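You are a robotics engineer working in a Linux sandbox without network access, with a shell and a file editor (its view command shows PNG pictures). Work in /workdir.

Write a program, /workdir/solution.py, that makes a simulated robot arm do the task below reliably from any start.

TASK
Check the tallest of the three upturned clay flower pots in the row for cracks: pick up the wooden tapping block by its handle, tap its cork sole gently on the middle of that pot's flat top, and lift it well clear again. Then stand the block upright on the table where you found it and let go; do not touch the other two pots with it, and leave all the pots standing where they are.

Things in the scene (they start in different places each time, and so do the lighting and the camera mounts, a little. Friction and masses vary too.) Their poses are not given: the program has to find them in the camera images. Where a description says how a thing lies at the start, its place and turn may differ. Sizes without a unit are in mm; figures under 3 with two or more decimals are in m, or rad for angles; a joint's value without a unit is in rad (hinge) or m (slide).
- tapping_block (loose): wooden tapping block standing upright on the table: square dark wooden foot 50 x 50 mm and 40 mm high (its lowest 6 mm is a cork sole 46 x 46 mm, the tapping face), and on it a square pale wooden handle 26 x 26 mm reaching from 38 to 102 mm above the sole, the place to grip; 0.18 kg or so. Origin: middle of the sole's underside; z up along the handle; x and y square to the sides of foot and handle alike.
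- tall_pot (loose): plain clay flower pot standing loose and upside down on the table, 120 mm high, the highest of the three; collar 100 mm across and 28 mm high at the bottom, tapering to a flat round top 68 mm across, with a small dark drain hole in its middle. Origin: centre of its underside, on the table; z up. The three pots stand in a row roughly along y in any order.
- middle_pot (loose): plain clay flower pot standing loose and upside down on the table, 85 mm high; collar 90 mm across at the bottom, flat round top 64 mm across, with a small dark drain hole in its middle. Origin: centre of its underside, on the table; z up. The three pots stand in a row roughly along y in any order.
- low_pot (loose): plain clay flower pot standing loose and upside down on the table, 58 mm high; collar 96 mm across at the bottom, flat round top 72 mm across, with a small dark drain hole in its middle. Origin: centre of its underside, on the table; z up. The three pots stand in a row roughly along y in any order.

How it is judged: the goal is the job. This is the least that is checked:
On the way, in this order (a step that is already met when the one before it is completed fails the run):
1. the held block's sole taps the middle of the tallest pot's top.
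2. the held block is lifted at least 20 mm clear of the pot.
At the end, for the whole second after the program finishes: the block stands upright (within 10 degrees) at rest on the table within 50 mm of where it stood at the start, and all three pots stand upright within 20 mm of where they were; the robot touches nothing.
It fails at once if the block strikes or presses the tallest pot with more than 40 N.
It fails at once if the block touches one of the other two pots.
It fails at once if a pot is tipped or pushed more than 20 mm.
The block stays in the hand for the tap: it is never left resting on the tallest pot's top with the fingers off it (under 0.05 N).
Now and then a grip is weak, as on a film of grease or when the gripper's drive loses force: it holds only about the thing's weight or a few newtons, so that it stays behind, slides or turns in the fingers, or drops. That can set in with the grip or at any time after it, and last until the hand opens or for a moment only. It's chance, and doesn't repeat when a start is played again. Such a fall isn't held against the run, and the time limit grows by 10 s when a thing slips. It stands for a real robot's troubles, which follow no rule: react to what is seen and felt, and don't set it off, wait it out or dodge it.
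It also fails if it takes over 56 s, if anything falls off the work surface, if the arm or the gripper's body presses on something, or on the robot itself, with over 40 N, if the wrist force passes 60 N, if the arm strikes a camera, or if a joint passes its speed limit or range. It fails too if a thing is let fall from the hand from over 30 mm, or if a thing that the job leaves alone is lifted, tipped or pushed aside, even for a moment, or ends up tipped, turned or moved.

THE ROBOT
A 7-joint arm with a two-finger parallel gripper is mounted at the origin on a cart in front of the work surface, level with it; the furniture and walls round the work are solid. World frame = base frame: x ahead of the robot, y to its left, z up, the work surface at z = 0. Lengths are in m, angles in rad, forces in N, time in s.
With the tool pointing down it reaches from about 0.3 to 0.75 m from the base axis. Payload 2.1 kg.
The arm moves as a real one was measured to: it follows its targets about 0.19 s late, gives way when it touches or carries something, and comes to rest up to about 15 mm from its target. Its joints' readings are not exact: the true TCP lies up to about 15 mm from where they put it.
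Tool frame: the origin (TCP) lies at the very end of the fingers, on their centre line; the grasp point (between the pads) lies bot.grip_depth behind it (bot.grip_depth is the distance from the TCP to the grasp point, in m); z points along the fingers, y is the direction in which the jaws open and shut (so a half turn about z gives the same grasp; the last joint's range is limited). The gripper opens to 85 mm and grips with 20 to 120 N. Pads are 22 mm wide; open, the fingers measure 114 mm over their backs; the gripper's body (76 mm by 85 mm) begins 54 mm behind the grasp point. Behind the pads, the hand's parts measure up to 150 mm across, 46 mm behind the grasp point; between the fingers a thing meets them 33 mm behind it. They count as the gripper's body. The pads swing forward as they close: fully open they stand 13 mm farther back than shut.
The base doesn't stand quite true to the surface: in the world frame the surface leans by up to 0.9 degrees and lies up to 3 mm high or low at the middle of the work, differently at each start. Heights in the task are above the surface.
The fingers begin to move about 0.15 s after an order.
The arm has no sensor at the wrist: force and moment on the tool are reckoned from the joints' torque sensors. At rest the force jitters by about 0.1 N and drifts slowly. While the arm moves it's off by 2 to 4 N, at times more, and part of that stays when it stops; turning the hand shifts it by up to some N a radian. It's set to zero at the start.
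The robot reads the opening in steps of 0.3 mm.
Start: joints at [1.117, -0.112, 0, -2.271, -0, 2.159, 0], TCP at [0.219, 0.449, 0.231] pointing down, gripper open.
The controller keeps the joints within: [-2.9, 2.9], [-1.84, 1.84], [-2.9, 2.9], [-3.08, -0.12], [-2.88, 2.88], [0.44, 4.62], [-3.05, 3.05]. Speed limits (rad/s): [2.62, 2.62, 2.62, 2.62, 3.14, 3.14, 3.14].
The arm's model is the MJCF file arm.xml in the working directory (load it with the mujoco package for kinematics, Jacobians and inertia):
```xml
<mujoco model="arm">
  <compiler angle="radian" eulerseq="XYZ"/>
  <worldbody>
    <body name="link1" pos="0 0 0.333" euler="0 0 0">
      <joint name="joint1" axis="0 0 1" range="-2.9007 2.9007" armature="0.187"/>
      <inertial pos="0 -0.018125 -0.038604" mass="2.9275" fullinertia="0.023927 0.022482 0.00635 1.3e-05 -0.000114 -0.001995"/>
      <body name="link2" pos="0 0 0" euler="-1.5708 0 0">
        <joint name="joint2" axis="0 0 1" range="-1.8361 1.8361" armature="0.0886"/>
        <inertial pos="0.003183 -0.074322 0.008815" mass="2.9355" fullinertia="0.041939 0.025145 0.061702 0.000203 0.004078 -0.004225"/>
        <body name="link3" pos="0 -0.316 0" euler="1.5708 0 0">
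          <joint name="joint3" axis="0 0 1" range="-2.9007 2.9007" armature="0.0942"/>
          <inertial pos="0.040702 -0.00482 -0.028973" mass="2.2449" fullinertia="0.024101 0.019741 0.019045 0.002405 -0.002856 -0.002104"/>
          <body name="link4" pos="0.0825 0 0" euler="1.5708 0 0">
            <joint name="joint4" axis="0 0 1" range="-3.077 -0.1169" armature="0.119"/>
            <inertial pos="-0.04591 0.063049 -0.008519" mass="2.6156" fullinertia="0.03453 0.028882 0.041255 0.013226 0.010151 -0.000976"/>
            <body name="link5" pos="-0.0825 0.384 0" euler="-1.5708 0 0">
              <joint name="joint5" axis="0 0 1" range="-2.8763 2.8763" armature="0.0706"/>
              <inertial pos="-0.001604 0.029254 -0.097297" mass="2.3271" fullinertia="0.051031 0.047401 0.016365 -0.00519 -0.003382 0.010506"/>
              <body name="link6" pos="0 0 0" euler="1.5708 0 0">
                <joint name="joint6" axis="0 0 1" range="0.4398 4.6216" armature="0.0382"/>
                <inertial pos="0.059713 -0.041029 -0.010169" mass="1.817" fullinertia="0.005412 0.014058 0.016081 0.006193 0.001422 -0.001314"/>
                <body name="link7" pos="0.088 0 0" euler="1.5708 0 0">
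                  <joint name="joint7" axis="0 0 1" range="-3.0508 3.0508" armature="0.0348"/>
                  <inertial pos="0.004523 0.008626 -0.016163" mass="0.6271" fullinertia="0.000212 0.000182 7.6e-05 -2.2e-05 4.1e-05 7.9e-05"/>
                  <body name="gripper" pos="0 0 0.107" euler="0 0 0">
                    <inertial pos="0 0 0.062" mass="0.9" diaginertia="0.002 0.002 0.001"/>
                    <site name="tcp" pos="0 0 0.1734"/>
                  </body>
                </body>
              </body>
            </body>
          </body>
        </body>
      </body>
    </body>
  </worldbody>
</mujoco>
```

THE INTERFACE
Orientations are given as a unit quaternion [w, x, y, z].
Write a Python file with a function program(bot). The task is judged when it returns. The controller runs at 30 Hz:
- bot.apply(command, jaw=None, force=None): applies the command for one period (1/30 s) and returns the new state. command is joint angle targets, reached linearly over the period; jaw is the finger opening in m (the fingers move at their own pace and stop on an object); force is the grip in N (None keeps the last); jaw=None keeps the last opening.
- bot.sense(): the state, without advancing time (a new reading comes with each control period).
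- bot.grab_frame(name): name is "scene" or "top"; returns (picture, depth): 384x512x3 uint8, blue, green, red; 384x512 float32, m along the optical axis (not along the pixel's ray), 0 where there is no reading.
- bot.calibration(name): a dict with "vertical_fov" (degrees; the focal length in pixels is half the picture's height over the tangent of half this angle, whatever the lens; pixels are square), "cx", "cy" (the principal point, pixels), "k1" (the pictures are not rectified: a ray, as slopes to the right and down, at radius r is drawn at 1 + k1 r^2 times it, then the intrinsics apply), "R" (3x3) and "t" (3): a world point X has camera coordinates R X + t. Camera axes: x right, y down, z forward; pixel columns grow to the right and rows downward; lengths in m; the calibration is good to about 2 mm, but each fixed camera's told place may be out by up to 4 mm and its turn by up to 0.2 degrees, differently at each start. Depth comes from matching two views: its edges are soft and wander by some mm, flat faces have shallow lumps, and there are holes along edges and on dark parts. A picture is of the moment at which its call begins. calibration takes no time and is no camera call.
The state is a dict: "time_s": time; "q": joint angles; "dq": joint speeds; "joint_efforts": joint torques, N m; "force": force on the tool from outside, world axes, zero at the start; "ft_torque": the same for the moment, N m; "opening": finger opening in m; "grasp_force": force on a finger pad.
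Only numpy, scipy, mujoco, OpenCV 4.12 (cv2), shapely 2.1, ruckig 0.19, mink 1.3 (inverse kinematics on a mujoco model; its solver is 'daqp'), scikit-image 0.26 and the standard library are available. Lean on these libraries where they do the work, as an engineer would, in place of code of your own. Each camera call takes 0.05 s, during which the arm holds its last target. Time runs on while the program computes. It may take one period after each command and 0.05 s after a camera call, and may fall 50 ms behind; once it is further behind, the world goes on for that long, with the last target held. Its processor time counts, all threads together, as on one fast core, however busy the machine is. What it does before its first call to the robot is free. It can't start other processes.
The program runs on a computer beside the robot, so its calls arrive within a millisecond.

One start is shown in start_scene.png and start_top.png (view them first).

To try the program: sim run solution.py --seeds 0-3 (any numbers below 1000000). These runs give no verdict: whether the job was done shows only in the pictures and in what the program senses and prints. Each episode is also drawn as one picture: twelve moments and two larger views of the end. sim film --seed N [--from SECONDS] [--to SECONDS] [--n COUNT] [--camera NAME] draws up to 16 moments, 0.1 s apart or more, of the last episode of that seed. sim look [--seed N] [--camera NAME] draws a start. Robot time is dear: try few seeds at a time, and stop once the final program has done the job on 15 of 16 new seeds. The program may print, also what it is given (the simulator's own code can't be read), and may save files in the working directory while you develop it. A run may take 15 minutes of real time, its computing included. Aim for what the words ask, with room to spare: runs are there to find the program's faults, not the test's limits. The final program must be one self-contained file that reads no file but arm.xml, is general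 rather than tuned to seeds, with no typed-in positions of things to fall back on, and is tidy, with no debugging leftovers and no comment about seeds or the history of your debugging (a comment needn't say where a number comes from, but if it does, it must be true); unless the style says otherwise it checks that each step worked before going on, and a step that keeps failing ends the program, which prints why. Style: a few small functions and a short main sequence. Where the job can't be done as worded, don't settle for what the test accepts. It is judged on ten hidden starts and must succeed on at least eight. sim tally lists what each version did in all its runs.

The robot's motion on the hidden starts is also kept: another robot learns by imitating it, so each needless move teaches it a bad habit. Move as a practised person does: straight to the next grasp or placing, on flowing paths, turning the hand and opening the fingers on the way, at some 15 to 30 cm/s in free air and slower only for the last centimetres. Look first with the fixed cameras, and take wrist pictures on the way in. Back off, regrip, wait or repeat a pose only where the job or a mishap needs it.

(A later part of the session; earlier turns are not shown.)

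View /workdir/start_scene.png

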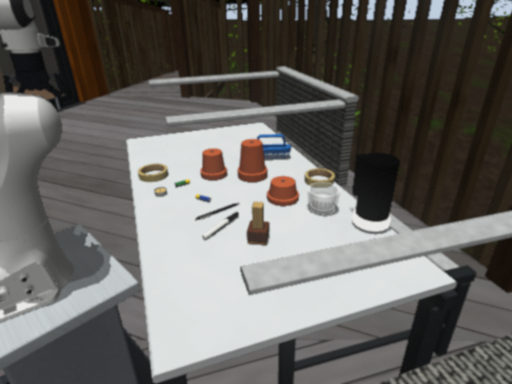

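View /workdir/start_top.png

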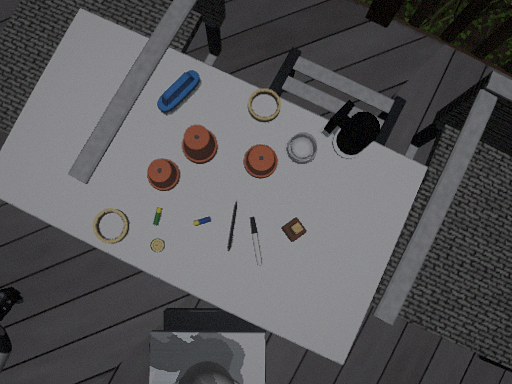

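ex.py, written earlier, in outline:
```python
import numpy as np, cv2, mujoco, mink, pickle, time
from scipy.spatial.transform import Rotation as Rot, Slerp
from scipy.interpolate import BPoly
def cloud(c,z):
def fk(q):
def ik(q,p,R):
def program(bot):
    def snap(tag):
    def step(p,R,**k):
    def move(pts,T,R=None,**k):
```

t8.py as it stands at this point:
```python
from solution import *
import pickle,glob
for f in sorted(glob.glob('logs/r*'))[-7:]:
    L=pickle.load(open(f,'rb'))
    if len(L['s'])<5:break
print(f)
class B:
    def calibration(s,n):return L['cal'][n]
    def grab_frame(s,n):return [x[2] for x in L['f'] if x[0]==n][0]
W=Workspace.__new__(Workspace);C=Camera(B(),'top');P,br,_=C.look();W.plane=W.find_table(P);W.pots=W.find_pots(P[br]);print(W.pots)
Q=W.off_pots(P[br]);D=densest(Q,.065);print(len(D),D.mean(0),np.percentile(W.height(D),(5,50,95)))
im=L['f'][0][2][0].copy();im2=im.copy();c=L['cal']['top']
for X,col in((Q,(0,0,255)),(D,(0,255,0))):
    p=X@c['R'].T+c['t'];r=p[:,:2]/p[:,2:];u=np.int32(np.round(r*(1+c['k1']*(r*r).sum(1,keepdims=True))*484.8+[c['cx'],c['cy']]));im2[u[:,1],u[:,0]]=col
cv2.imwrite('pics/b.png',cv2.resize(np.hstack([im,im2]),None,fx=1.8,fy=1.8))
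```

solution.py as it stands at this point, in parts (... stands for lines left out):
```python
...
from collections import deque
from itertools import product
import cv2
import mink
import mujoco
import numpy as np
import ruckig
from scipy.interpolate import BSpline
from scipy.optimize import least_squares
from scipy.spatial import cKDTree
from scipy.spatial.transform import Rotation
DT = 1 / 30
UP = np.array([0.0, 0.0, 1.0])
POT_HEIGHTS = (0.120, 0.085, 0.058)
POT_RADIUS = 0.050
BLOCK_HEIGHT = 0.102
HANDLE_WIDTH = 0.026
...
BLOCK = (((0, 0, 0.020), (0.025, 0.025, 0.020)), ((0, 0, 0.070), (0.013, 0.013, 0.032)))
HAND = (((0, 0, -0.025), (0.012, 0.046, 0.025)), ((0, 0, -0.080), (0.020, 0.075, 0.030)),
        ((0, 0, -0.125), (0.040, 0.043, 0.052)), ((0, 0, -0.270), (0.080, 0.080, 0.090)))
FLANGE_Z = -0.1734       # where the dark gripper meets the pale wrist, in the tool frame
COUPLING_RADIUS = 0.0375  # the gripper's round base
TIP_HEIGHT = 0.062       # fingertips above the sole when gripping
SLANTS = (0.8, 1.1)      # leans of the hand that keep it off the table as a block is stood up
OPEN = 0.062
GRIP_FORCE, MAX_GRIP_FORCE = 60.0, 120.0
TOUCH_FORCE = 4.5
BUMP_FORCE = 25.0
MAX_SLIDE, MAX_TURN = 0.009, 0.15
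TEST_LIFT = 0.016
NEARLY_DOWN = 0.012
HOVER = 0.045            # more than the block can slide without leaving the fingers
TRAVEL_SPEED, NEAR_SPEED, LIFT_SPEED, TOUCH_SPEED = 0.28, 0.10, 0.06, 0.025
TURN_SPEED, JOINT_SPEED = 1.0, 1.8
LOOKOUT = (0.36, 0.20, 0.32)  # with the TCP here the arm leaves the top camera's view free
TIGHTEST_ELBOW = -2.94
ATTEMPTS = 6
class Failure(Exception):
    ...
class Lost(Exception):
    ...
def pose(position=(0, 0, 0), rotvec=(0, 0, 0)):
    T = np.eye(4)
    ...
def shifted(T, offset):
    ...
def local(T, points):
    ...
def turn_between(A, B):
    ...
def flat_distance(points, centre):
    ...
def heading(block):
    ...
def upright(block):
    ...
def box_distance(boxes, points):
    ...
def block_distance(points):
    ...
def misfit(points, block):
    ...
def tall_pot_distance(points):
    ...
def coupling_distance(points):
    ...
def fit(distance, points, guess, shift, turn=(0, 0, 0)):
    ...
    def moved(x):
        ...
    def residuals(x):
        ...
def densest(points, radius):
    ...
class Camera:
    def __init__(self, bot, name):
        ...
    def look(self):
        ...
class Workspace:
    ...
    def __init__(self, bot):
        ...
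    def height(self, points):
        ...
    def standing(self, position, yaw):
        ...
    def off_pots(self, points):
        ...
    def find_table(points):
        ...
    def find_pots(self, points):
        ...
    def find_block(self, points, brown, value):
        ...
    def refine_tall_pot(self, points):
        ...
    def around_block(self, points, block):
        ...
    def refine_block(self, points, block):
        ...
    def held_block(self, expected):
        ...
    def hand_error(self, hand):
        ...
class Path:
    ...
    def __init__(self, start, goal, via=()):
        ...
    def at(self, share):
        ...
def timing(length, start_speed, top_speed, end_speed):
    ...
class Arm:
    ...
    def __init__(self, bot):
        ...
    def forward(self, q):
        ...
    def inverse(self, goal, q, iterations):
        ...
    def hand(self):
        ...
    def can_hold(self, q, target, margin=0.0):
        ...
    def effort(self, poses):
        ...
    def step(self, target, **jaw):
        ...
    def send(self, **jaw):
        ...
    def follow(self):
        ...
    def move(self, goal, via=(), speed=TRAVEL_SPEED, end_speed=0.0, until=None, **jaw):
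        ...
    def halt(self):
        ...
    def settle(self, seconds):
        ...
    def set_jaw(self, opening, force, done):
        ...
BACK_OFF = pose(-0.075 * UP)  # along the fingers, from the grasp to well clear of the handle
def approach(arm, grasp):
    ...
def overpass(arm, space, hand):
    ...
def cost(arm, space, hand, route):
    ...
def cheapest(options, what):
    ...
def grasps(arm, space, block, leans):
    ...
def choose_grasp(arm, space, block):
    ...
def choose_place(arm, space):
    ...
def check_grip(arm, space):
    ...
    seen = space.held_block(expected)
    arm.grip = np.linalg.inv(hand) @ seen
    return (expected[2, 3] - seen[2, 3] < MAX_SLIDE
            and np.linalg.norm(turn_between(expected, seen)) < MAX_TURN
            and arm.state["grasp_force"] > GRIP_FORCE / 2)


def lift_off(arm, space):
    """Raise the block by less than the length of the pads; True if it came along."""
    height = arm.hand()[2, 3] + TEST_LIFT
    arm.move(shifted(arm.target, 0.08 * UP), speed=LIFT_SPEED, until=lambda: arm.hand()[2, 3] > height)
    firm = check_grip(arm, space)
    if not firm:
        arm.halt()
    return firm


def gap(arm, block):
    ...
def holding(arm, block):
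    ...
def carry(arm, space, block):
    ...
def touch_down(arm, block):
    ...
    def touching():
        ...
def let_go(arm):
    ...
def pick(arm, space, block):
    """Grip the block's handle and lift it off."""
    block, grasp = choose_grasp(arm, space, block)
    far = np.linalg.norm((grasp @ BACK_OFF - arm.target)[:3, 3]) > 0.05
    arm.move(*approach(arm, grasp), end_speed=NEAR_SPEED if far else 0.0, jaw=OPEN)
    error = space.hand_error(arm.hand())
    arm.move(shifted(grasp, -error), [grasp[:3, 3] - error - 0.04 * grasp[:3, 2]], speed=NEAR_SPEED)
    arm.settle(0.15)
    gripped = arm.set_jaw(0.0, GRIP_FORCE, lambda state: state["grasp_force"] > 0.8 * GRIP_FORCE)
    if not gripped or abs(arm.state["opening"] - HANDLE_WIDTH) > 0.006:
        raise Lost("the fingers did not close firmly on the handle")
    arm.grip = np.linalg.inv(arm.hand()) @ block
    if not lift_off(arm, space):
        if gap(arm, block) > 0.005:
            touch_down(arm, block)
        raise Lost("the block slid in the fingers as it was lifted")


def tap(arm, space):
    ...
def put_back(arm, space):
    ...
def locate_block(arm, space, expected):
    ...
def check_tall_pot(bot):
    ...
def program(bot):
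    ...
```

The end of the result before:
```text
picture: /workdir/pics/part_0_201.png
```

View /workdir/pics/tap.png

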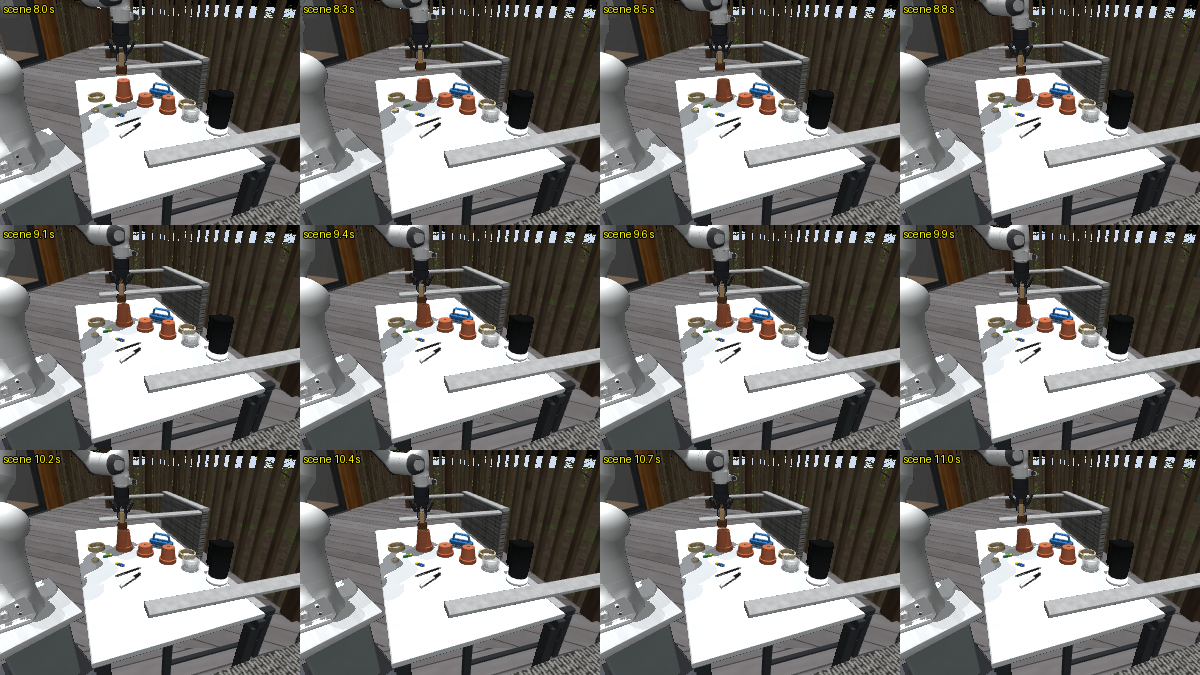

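```bash
cd /workdir; python3 - <<'E'
s=open('solution.py').read()
a='''        lift_off(arm, space)
        if gap(arm, on_pot) > TEST_LIFT / 2:'''
assert a in s
s=s.replace(a,"        if lift_off(arm, space) or gap(arm, on_pot) > TEST_LIFT / 2:")
open('solution.py','w').write(s)
E
cat solution.py wrap.txt > dev.py; cat >> dev.py <<'E'
_td=touch_down
def touch_down(arm,b):
    r=_td(arm,b)
    if b[2,3]>.08:
        arm.bot.L['tap']=(b,arm.bot.b.grab_frame('scene'),arm.bot.b.grab_frame('top'))
    return r
E
sim run dev.py --seeds 201-203 | grep -v drawn; cat > t10.py <<'E'
import pickle,glob,cv2,numpy as np
T=[]
for f in sorted(glob.glob('logs/r*'))[-3:]:
    L=pickle.load(open(f,'rb'));b,sc,tp=L['tap'];r=[]
    for n,F,fr in(('scene',359.6,[x[2] for x in L['f'] if x[0]=='scene'][0]),('scene',359.6,sc),('top',484.8,L['f'][0][2]),('top',484.8,tp)):
        c=L['cal'][n];p=c['R']@b[:3,3]+c['t'];q=p[:2]/p[2];U=q*(1+c['k1']*q@q)*F+[c['cx'],c['cy']];u,v=np.int32(U)
        im=cv2.resize(fr[0][v-25:v+25,u-25:u+25],None,fx=8,fy=8,interpolation=cv2.INTER_CUBIC);cv2.circle(im,tuple(np.int32((U-[u-25.5,v-25.5])*8).tolist()),3,(0,255,0),-1);r.append(im)
    T.append(np.hstack(r))
cv2.imwrite('pics/b.png',np.vstack(T))
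E
python3 t10.py
```

View /workdir/pics/b.png

```text
seed 201: ran (17.15 s, 0.05 s of it while the program computed)
  peaks (forces smoothed over 0.04 s; joint_speed as a share of its limit): {'wrist_N': 6.08, 'joint_speed': 0.3}
  printed:
    hand error [-1.8  7.  -1.5] home [ 484.9 -309.8   -4.9] pot [596.9 167.9 119.7]
    5.87-5.87 check_grip True [ 2.8 -9.4 63.7] [ 3.6 -8.8 63.9] 58 
    0.10-5.87 pick None
    8.52-8.52 check_grip True [ 3.6 -8.8 63.9] [-2.3 -8.1 65.5] 58 
    8.52-9.80 touch_down True off [ 2.1  1.3 -0.5] tilt [-0.3 -0.1  0.1]
    10.60-10.60 check_grip True [-2.3 -8.1 65.5] [-2.7 -9.3 65.3] 58 
    13.25-13.25 check_grip True [-2.7 -9.3 65.3] [ 4.2 -8.6 65.2] 58 
    13.25-14.60 touch_down True off [ 0.9 -0.7 -1.8] tilt [ 0.2 -0.  -0.1]
    15.80-15.80 locate_block [ 485.2 -312.    -5.7]
    done: the tall pot is tapped and the block is back
seed 202: ran (17.15 s, 0.05 s of it while the program computed)
  peaks (forces smoothed over 0.04 s; joint_speed as a share of its limit): {'wrist_N': 6.33, 'joint_speed': 0.33}
  printed:
    hand error [-4.5  6.6 -5.7] home [ 407.6 -294.2   -6.3] pot [593.  179.9 112.8]
    5.67-5.67 check_grip True [ -1.6 -12.   67.8] [ -0.8 -13.   67.1] 60 
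    0.10-5.67 pick None
    8.38-8.38 check_grip True [ -0.8 -13.   67.1] [ -6.7 -11.4  67.8] 60 
    8.38-9.73 touch_down True off [2.6 0.1 2.9] tilt [ 0. -0.  0.]
    10.57-10.57 check_grip True [ -6.7 -11.4  67.8] [ -8.1 -11.6  70.4] 60 
    13.25-13.25 check_grip True [ -8.1 -11.6  70.4] [  0.  -12.   69.1] 59 
    13.25-14.60 touch_down True off [ 1.6 -0.1 -1.7] tilt [0.1 0.1 0. ]
    15.80-15.80 locate_block [ 408.  -293.8   -6.1]
    done: the tall pot is tapped and the block is back
seed 203: ran (16.88 s, 0.05 s of it while the program computed)
  peaks (forces smoothed over 0.04 s; joint_speed as a share of its limit): {'wrist_N': 6.43, 'joint_speed': 0.32}
  printed:
    hand error [ 1.8  3.8 -0.2] home [ 432.6 -287.7    2.5] pot [597.9 172.2 120.9]
    5.67-5.67 check_grip True [ 1.2 -5.  60.7] [ 2.2 -7.3 60.5] 60 
    0.10-5.67 pick None
    8.28-8.28 check_grip True [ 2.2 -7.3 60.5] [-2.1 -6.1 61.8] 60 
    8.28-9.60 touch_down True off [ 2.8 -0.1 -1.4] tilt [-0. -0. -0.]
    10.40-10.40 check_grip True [-2.1 -6.1 61.8] [-4.7 -6.8 60.5] 60 
    13.02-13.02 check_grip True [-4.7 -6.8 60.5] [ 3.  -7.5 59.8] 60 
    13.02-14.33 touch_down True off [ 0.7 -1.2  0.3] tilt [ 0.4 -0.1 -0.2]
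    15.53-15.53 locate_block [ 432.5 -288.1    3. ]
    done: the tall pot is tapped and the block is back
3 run
```

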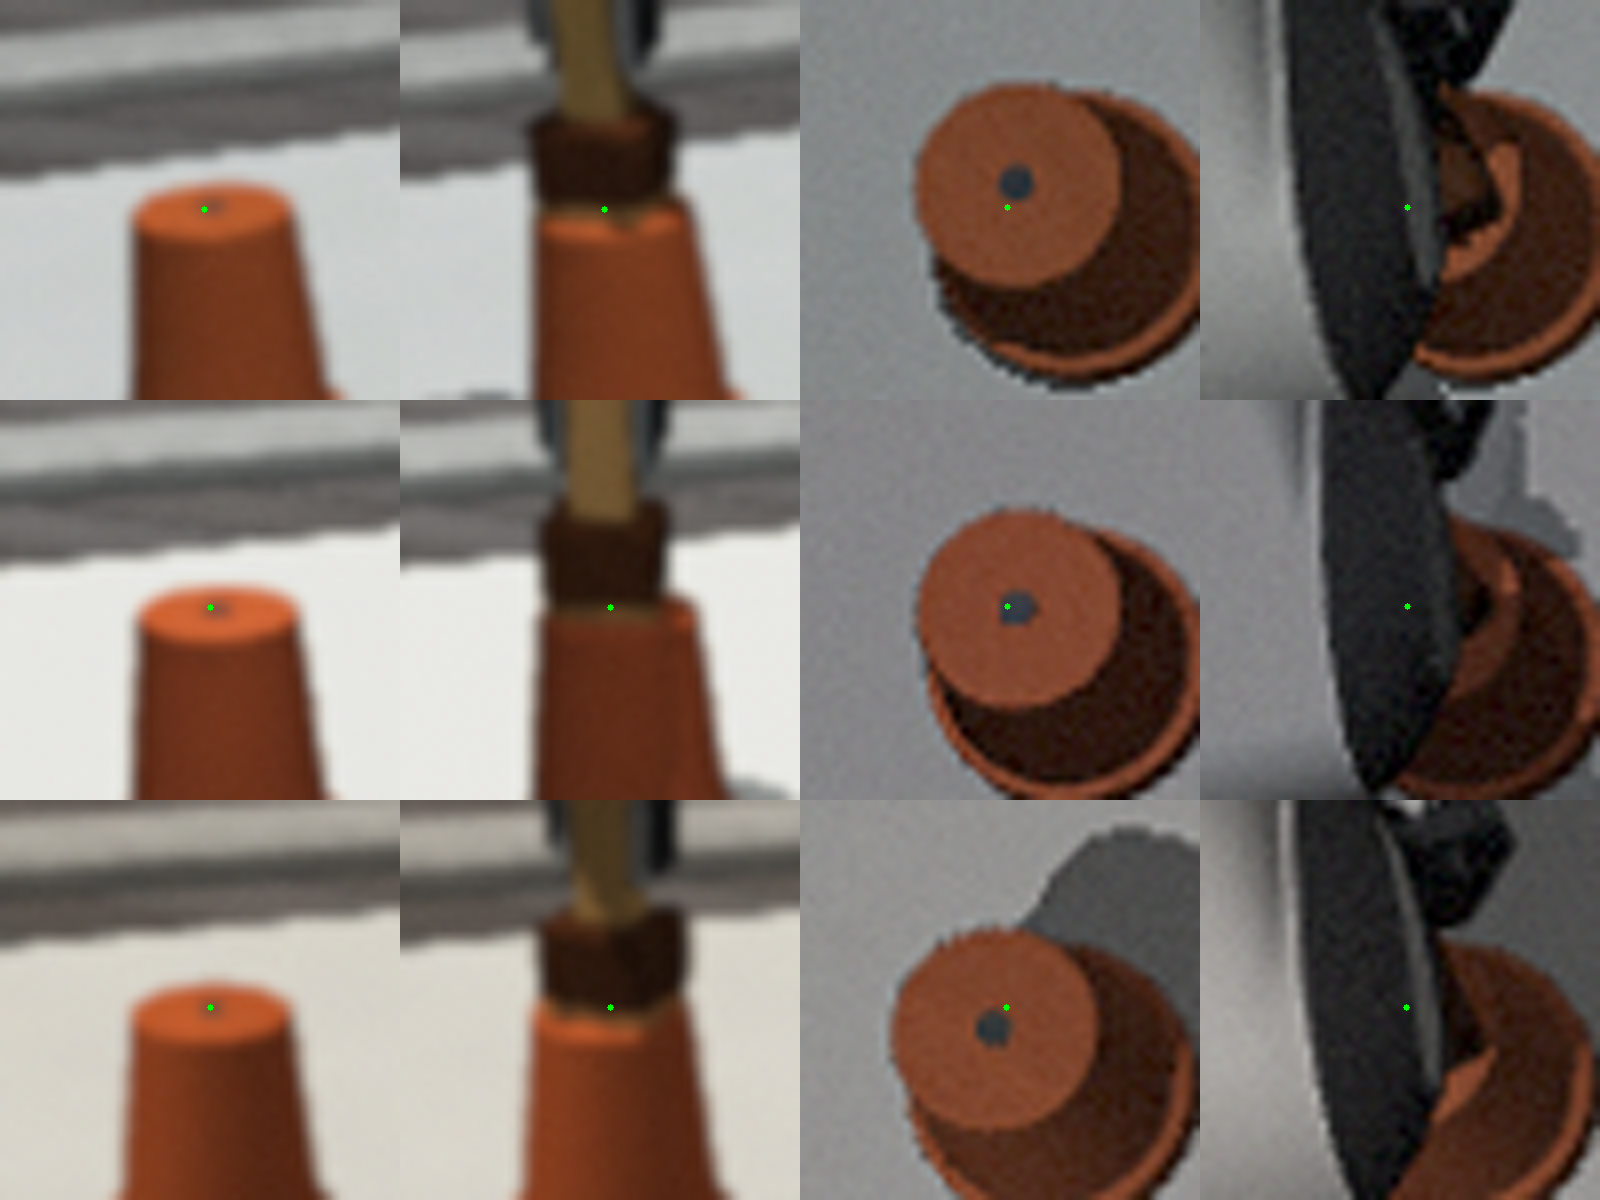

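```bash
cd /workdir; sim run solution.py --seeds 300-315 | grep -v "drawn\|printed" | sed 's/peaks (.*limit): //' ; sim tally | tail -4; python3 - <<'E'
import cv2,glob,numpy as np
T=[]
for s in range(300,316):
    im=cv2.imread(sorted(glob.glob(f'pics/film_*_{s}.png'))[-1]);a=cv2.resize(im[60:170,70:250],(240,150));b=cv2.resize(im[795:1015,740:1100],(240,150));T.append(np.hstack([a,b]))
cv2.imwrite('pics/b.png',np.vstack([np.hstack(T[i:i+4]) for i in range(0,16,4)]))
E
```

View /workdir/pics/b.png

```text
seed 300: ran (16.37 s)
  {'wrist_N': 6.08, 'joint_speed': 0.33}
    done: the tall pot is tapped and the block is back
seed 301: ran (14.89 s, 0.06 s of it while the program computed)
  {'wrist_N': 6.28, 'joint_speed': 0.31}
    done: the tall pot is tapped and the block is back
seed 302: ran (16.93 s)
  {'wrist_N': 5.86, 'joint_speed': 0.29}
    done: the tall pot is tapped and the block is back
seed 303: ran (14.67 s)
  {'wrist_N': 5.78, 'joint_speed': 0.28}
    done: the tall pot is tapped and the block is back
seed 304: ran (17.71 s, 0.07 s of it while the program computed)
  {'wrist_N': 5.96, 'joint_speed': 0.33}
    done: the tall pot is tapped and the block is back
seed 305: ran (18.27 s)
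  {'wrist_N': 6.05, 'joint_speed': 0.33}
    done: the tall pot is tapped and the block is back
seed 306: ran (15.95 s, 0.05 s of it while the program computed)
  {'wrist_N': 6.14, 'joint_speed': 0.34}
    done: the tall pot is tapped and the block is back
seed 307: ran (14.8 s)
  {'wrist_N': 5.37, 'joint_speed': 0.31}
    done: the tall pot is tapped and the block is back
seed 308: ran (15.8 s)
  {'wrist_N': 6.49, 'joint_speed': 0.32}
    done: the tall pot is tapped and the block is back
seed 309: ran (16.93 s)
  {'wrist_N': 7.74, 'joint_speed': 0.34}
    done: the tall pot is tapped and the block is back
seed 310: ran (15.52 s, 0.06 s of it while the program computed)
  {'wrist_N': 6.02, 'joint_speed': 0.31}
    done: the tall pot is tapped and the block is back
seed 311: ran (16.3 s)
  {'wrist_N': 6.95, 'joint_speed': 0.32}
    done: the tall pot is tapped and the block is back
seed 312: ran (16.03 s)
  {'wrist_N': 5.88, 'joint_speed': 0.29}
    done: the tall pot is tapped and the block is back
seed 313: ran (15.87 s)
  {'wrist_N': 5.75, 'joint_speed': 0.27}
    done: the tall pot is tapped and the block is back
seed 314: ran (15.47 s)
  {'wrist_N': 5.97, 'joint_speed': 0.29}
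    done: the tall pot is tapped and the block is back
seed 315: ran (16.48 s, 0.05 s of it while the program computed)
  {'wrist_N': 5.33, 'joint_speed': 0.32}
    done: the tall pot is tapped and the block is back
16 run
version 15, rec.py: 20 runs, on seeds 100-119; peak wrist force 0 N, highest fall 0 mm, largest shift of a thing to be left alone 0 mm
version 16, solution.py: 8 runs, on seeds 200-207; peak wrist force 7 N, highest fall 0 mm, largest shift of a thing to be left alone 4 mm
version 17, dev.py: 3 runs, on seeds 201-203; peak wrist force 6 N, highest fall 0 mm, largest shift of a thing to be left alone 2 mm
version 18, solution.py as it stands: 16 runs, on seeds 300-315; peak wrist force 8 N, highest fall 0 mm, largest shift of a thing to be left alone 3 mm
```

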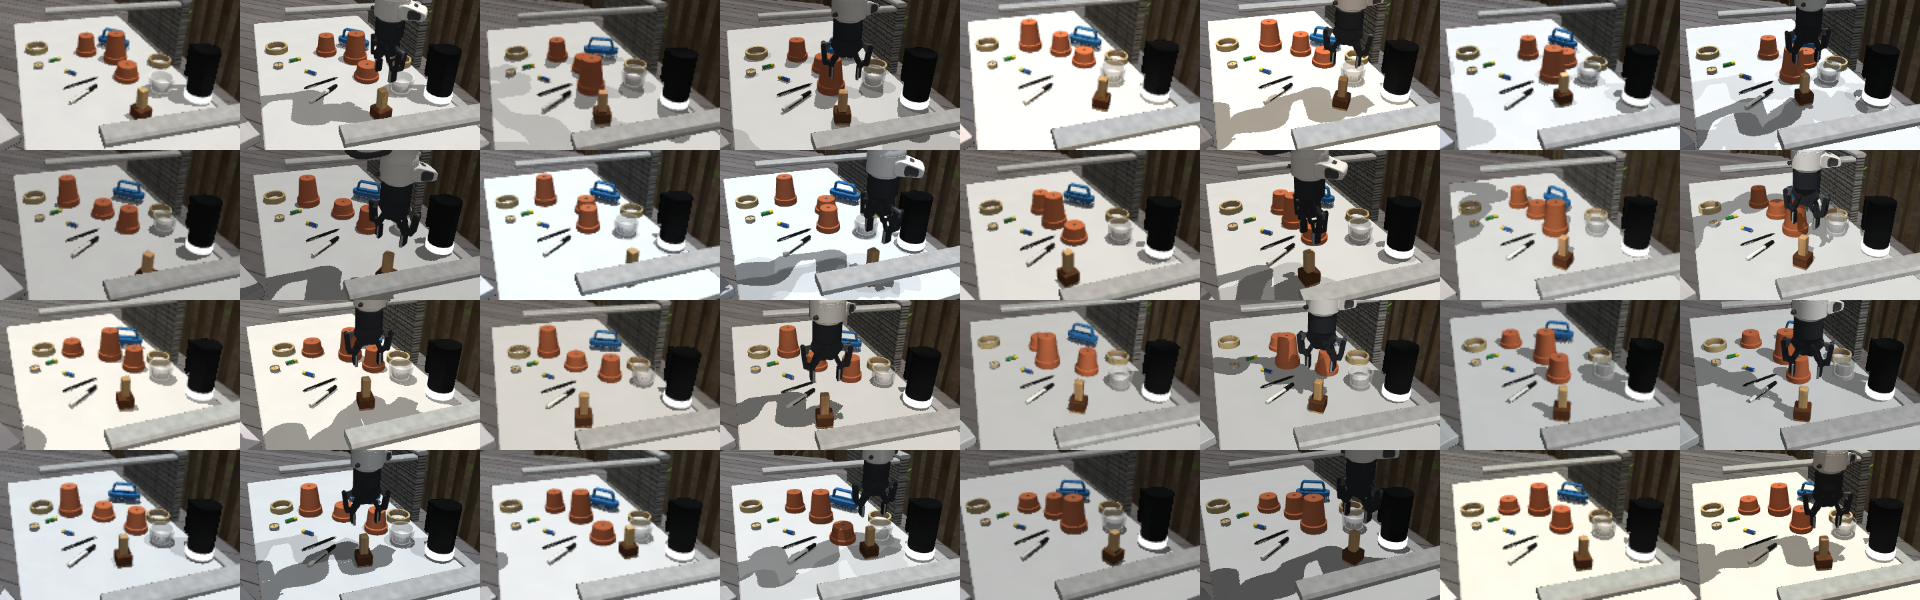

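```bash
cd /workdir; sim tally | cut -c1-200; cat > t11.py <<'E'
import pickle,glob,cv2,numpy as np
from ex import fk
np.set_printoptions(precision=1,suppress=True,linewidth=200)
T=[]
for f in sorted(glob.glob('logs/r*'))[-3:]:
    L=pickle.load(open(f,'rb'));F=[x[2][0] for x in L['f'] if x[0]=='scene'];g=lambda a,b,s:cv2.resize(np.uint8(np.clip(128+2*(np.float32(a)-b),0,255))[s],(720,450))
    T.append(np.hstack([g(F[0],F[-1],np.s_[115:265,130:370]),g(L['f'][0][2][0],L['tap'][2][0],np.s_[60:285,60:420])]))
cv2.imwrite('pics/b.png',np.vstack(T))
for s,q in L['s']:
    if 9.2<s['time_s']<10.4:print('%.2f'%s['time_s'],fk(s['q'])[0]*1e3,s['force'])
E
python3 t11.py
```

View /workdir/pics/b.png

```text
versions 1-6: 25 runs
version 7, injB.py: 1 runs, on seeds 11; peak wrist force 4 N, highest fall 156 mm, largest shift of a thing to be left alone 208 mm
version 8, injC.py: 2 runs, on seeds 14-15; peak wrist force 5 N, highest fall 166 mm, largest shift of a thing to be left alone 308 mm
version 9, injD.py: 1 runs, on seeds 16; peak wrist force 6 N, highest fall 0 mm, largest shift of a thing to be left alone 0 mm
version 10, injB.py: 1 runs, on seeds 11; peak wrist force 7 N, highest fall 129 mm, largest shift of a thing to be left alone 1 mm
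version 11, injC.py: 1 runs, on seeds 15; peak wrist force 8 N, highest fall 149 mm, largest shift of a thing to be left alone 4 mm
version 12, injD.py: 1 runs, on seeds 16; peak wrist force 28 N, highest fall 0 mm, largest shift of a thing to be left alone 205 mm
version 13, injD.py: 1 runs, on seeds 16; peak wrist force 7 N, highest fall 0 mm, largest shift of a thing to be left alone 3 mm
version 14, dev.py: 6 runs, on seeds 20-25; peak wrist force 7 N, highest fall 0 mm, largest shift of a thing to be left alone 4 mm
version 15, rec.py: 20 runs, on seeds 100-119; peak wrist force 0 N, highest fall 0 mm, largest shift of a thing to be left alone 0 mm
version 16, solution.py: 8 runs, on seeds 200-207; peak wrist force 7 N, highest fall 0 mm, largest shift of a thing to be left alone 4 mm
version 17, dev.py: 3 runs, on seeds 201-203; peak wrist force 6 N, highest fall 0 mm, largest shift of a thing to be left alone 2 mm
version 18, solution.py as it stands: 16 runs, on seeds 300-315; peak wrist force 8 N, highest fall 0 mm, largest shift of a thing to be left alone 3 mm
9.23 [603.  168.4 188.5] [-1.9  0.8 -2.8]
9.27 [603.3 168.5 188.1] [-2.   0.7 -3.4]
9.30 [603.7 168.5 187.7] [-2.2  0.8 -3. ]
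9.33 [604.  168.4 187.2] [-1.8  1.2 -2.5]
9.37 [604.3 168.4 186.7] [-1.6  1.3 -2.6]
9.40 [604.6 168.4 186.1] [-1.7  1.1 -2. ]
9.43 [604.8 168.3 185.4] [-1.5  0.6 -1.3]
9.47 [604.9 168.2 184.5] [-1.3  0.7 -1. ]
9.50 [605.  168.1 183.6] [-1.5  0.5 -1.5]
9.53 [604.9 168.  182.5] [-1.5  0.4 -2. ]
9.57 [604.9 168.  181.5] [-3.3  0.1  3.8]
9.60 [605.1 168.1 181.3] [-1.9  0.1  0.8]
9.73 [605.4 168.3 181.4] [-2.6 -0.3 -0.1]
9.77 [605.4 168.4 181.4] [-2.6 -0.4 -0.3]
9.80 [605.4 168.3 181.4] [-2.5 -0.5 -0.4]
9.83 [605.4 168.3 181.4] [-2.4 -0.6 -0.4]
9.87 [605.4 168.3 181.4] [-2.5 -0.4 -0.5]
9.90 [605.4 168.3 181.4] [-2.5 -0.4 -0.5]
9.93 [605.4 168.4 181.4] [-2.4 -0.5 -0.9]
9.97 [605.4 168.4 181.5] [-2.2 -0.4 -1.9]
10.00 [605.4 168.3 181.5] [-2.2 -0.2 -2.7]
10.03 [605.5 168.4 181.6] [-2.  -0.2 -3.4]
10.07 [605.5 168.5 181.8] [-2.1 -0.4 -3.1]
10.10 [605.5 168.6 182.2] [-2.6 -0.4 -3.7]
10.13 [605.7 168.7 182.8] [-2.3 -0.7 -3.7]
10.17 [605.8 168.9 183.7] [-2.1 -0.6 -3.9]
10.20 [606.1 169.1 185. ] [-2.3  0.1 -4.7]
10.23 [606.4 169.3 186.5] [-2.2 -0.6 -4.7]
10.27 [606.8 169.4 188.3] [-1.7 -0.3 -3.5]
10.30 [607.  169.6 190.4] [-1.5  0.  -4.3]
10.33 [607.  169.6 192.6] [-1.1  0.3 -3.4]
10.37 [606.8 169.6 195.1] [-1.   0.5 -2.9]
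```

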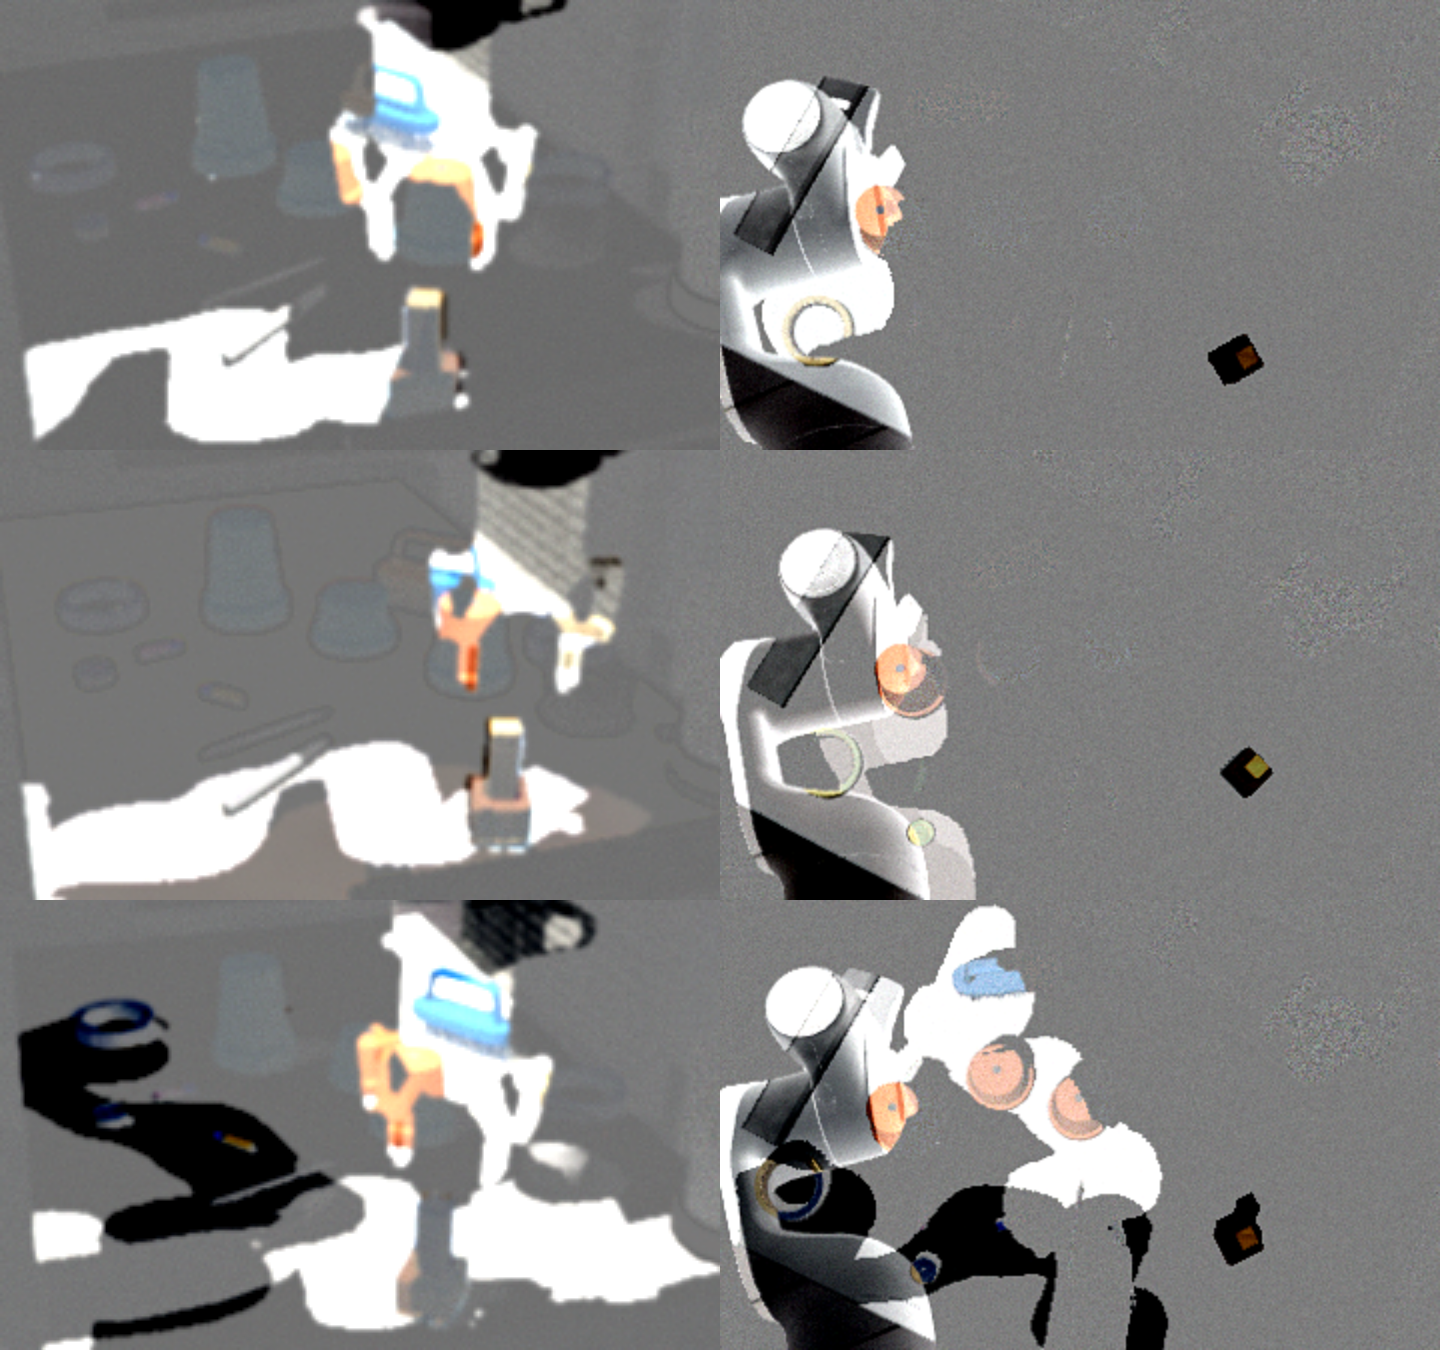

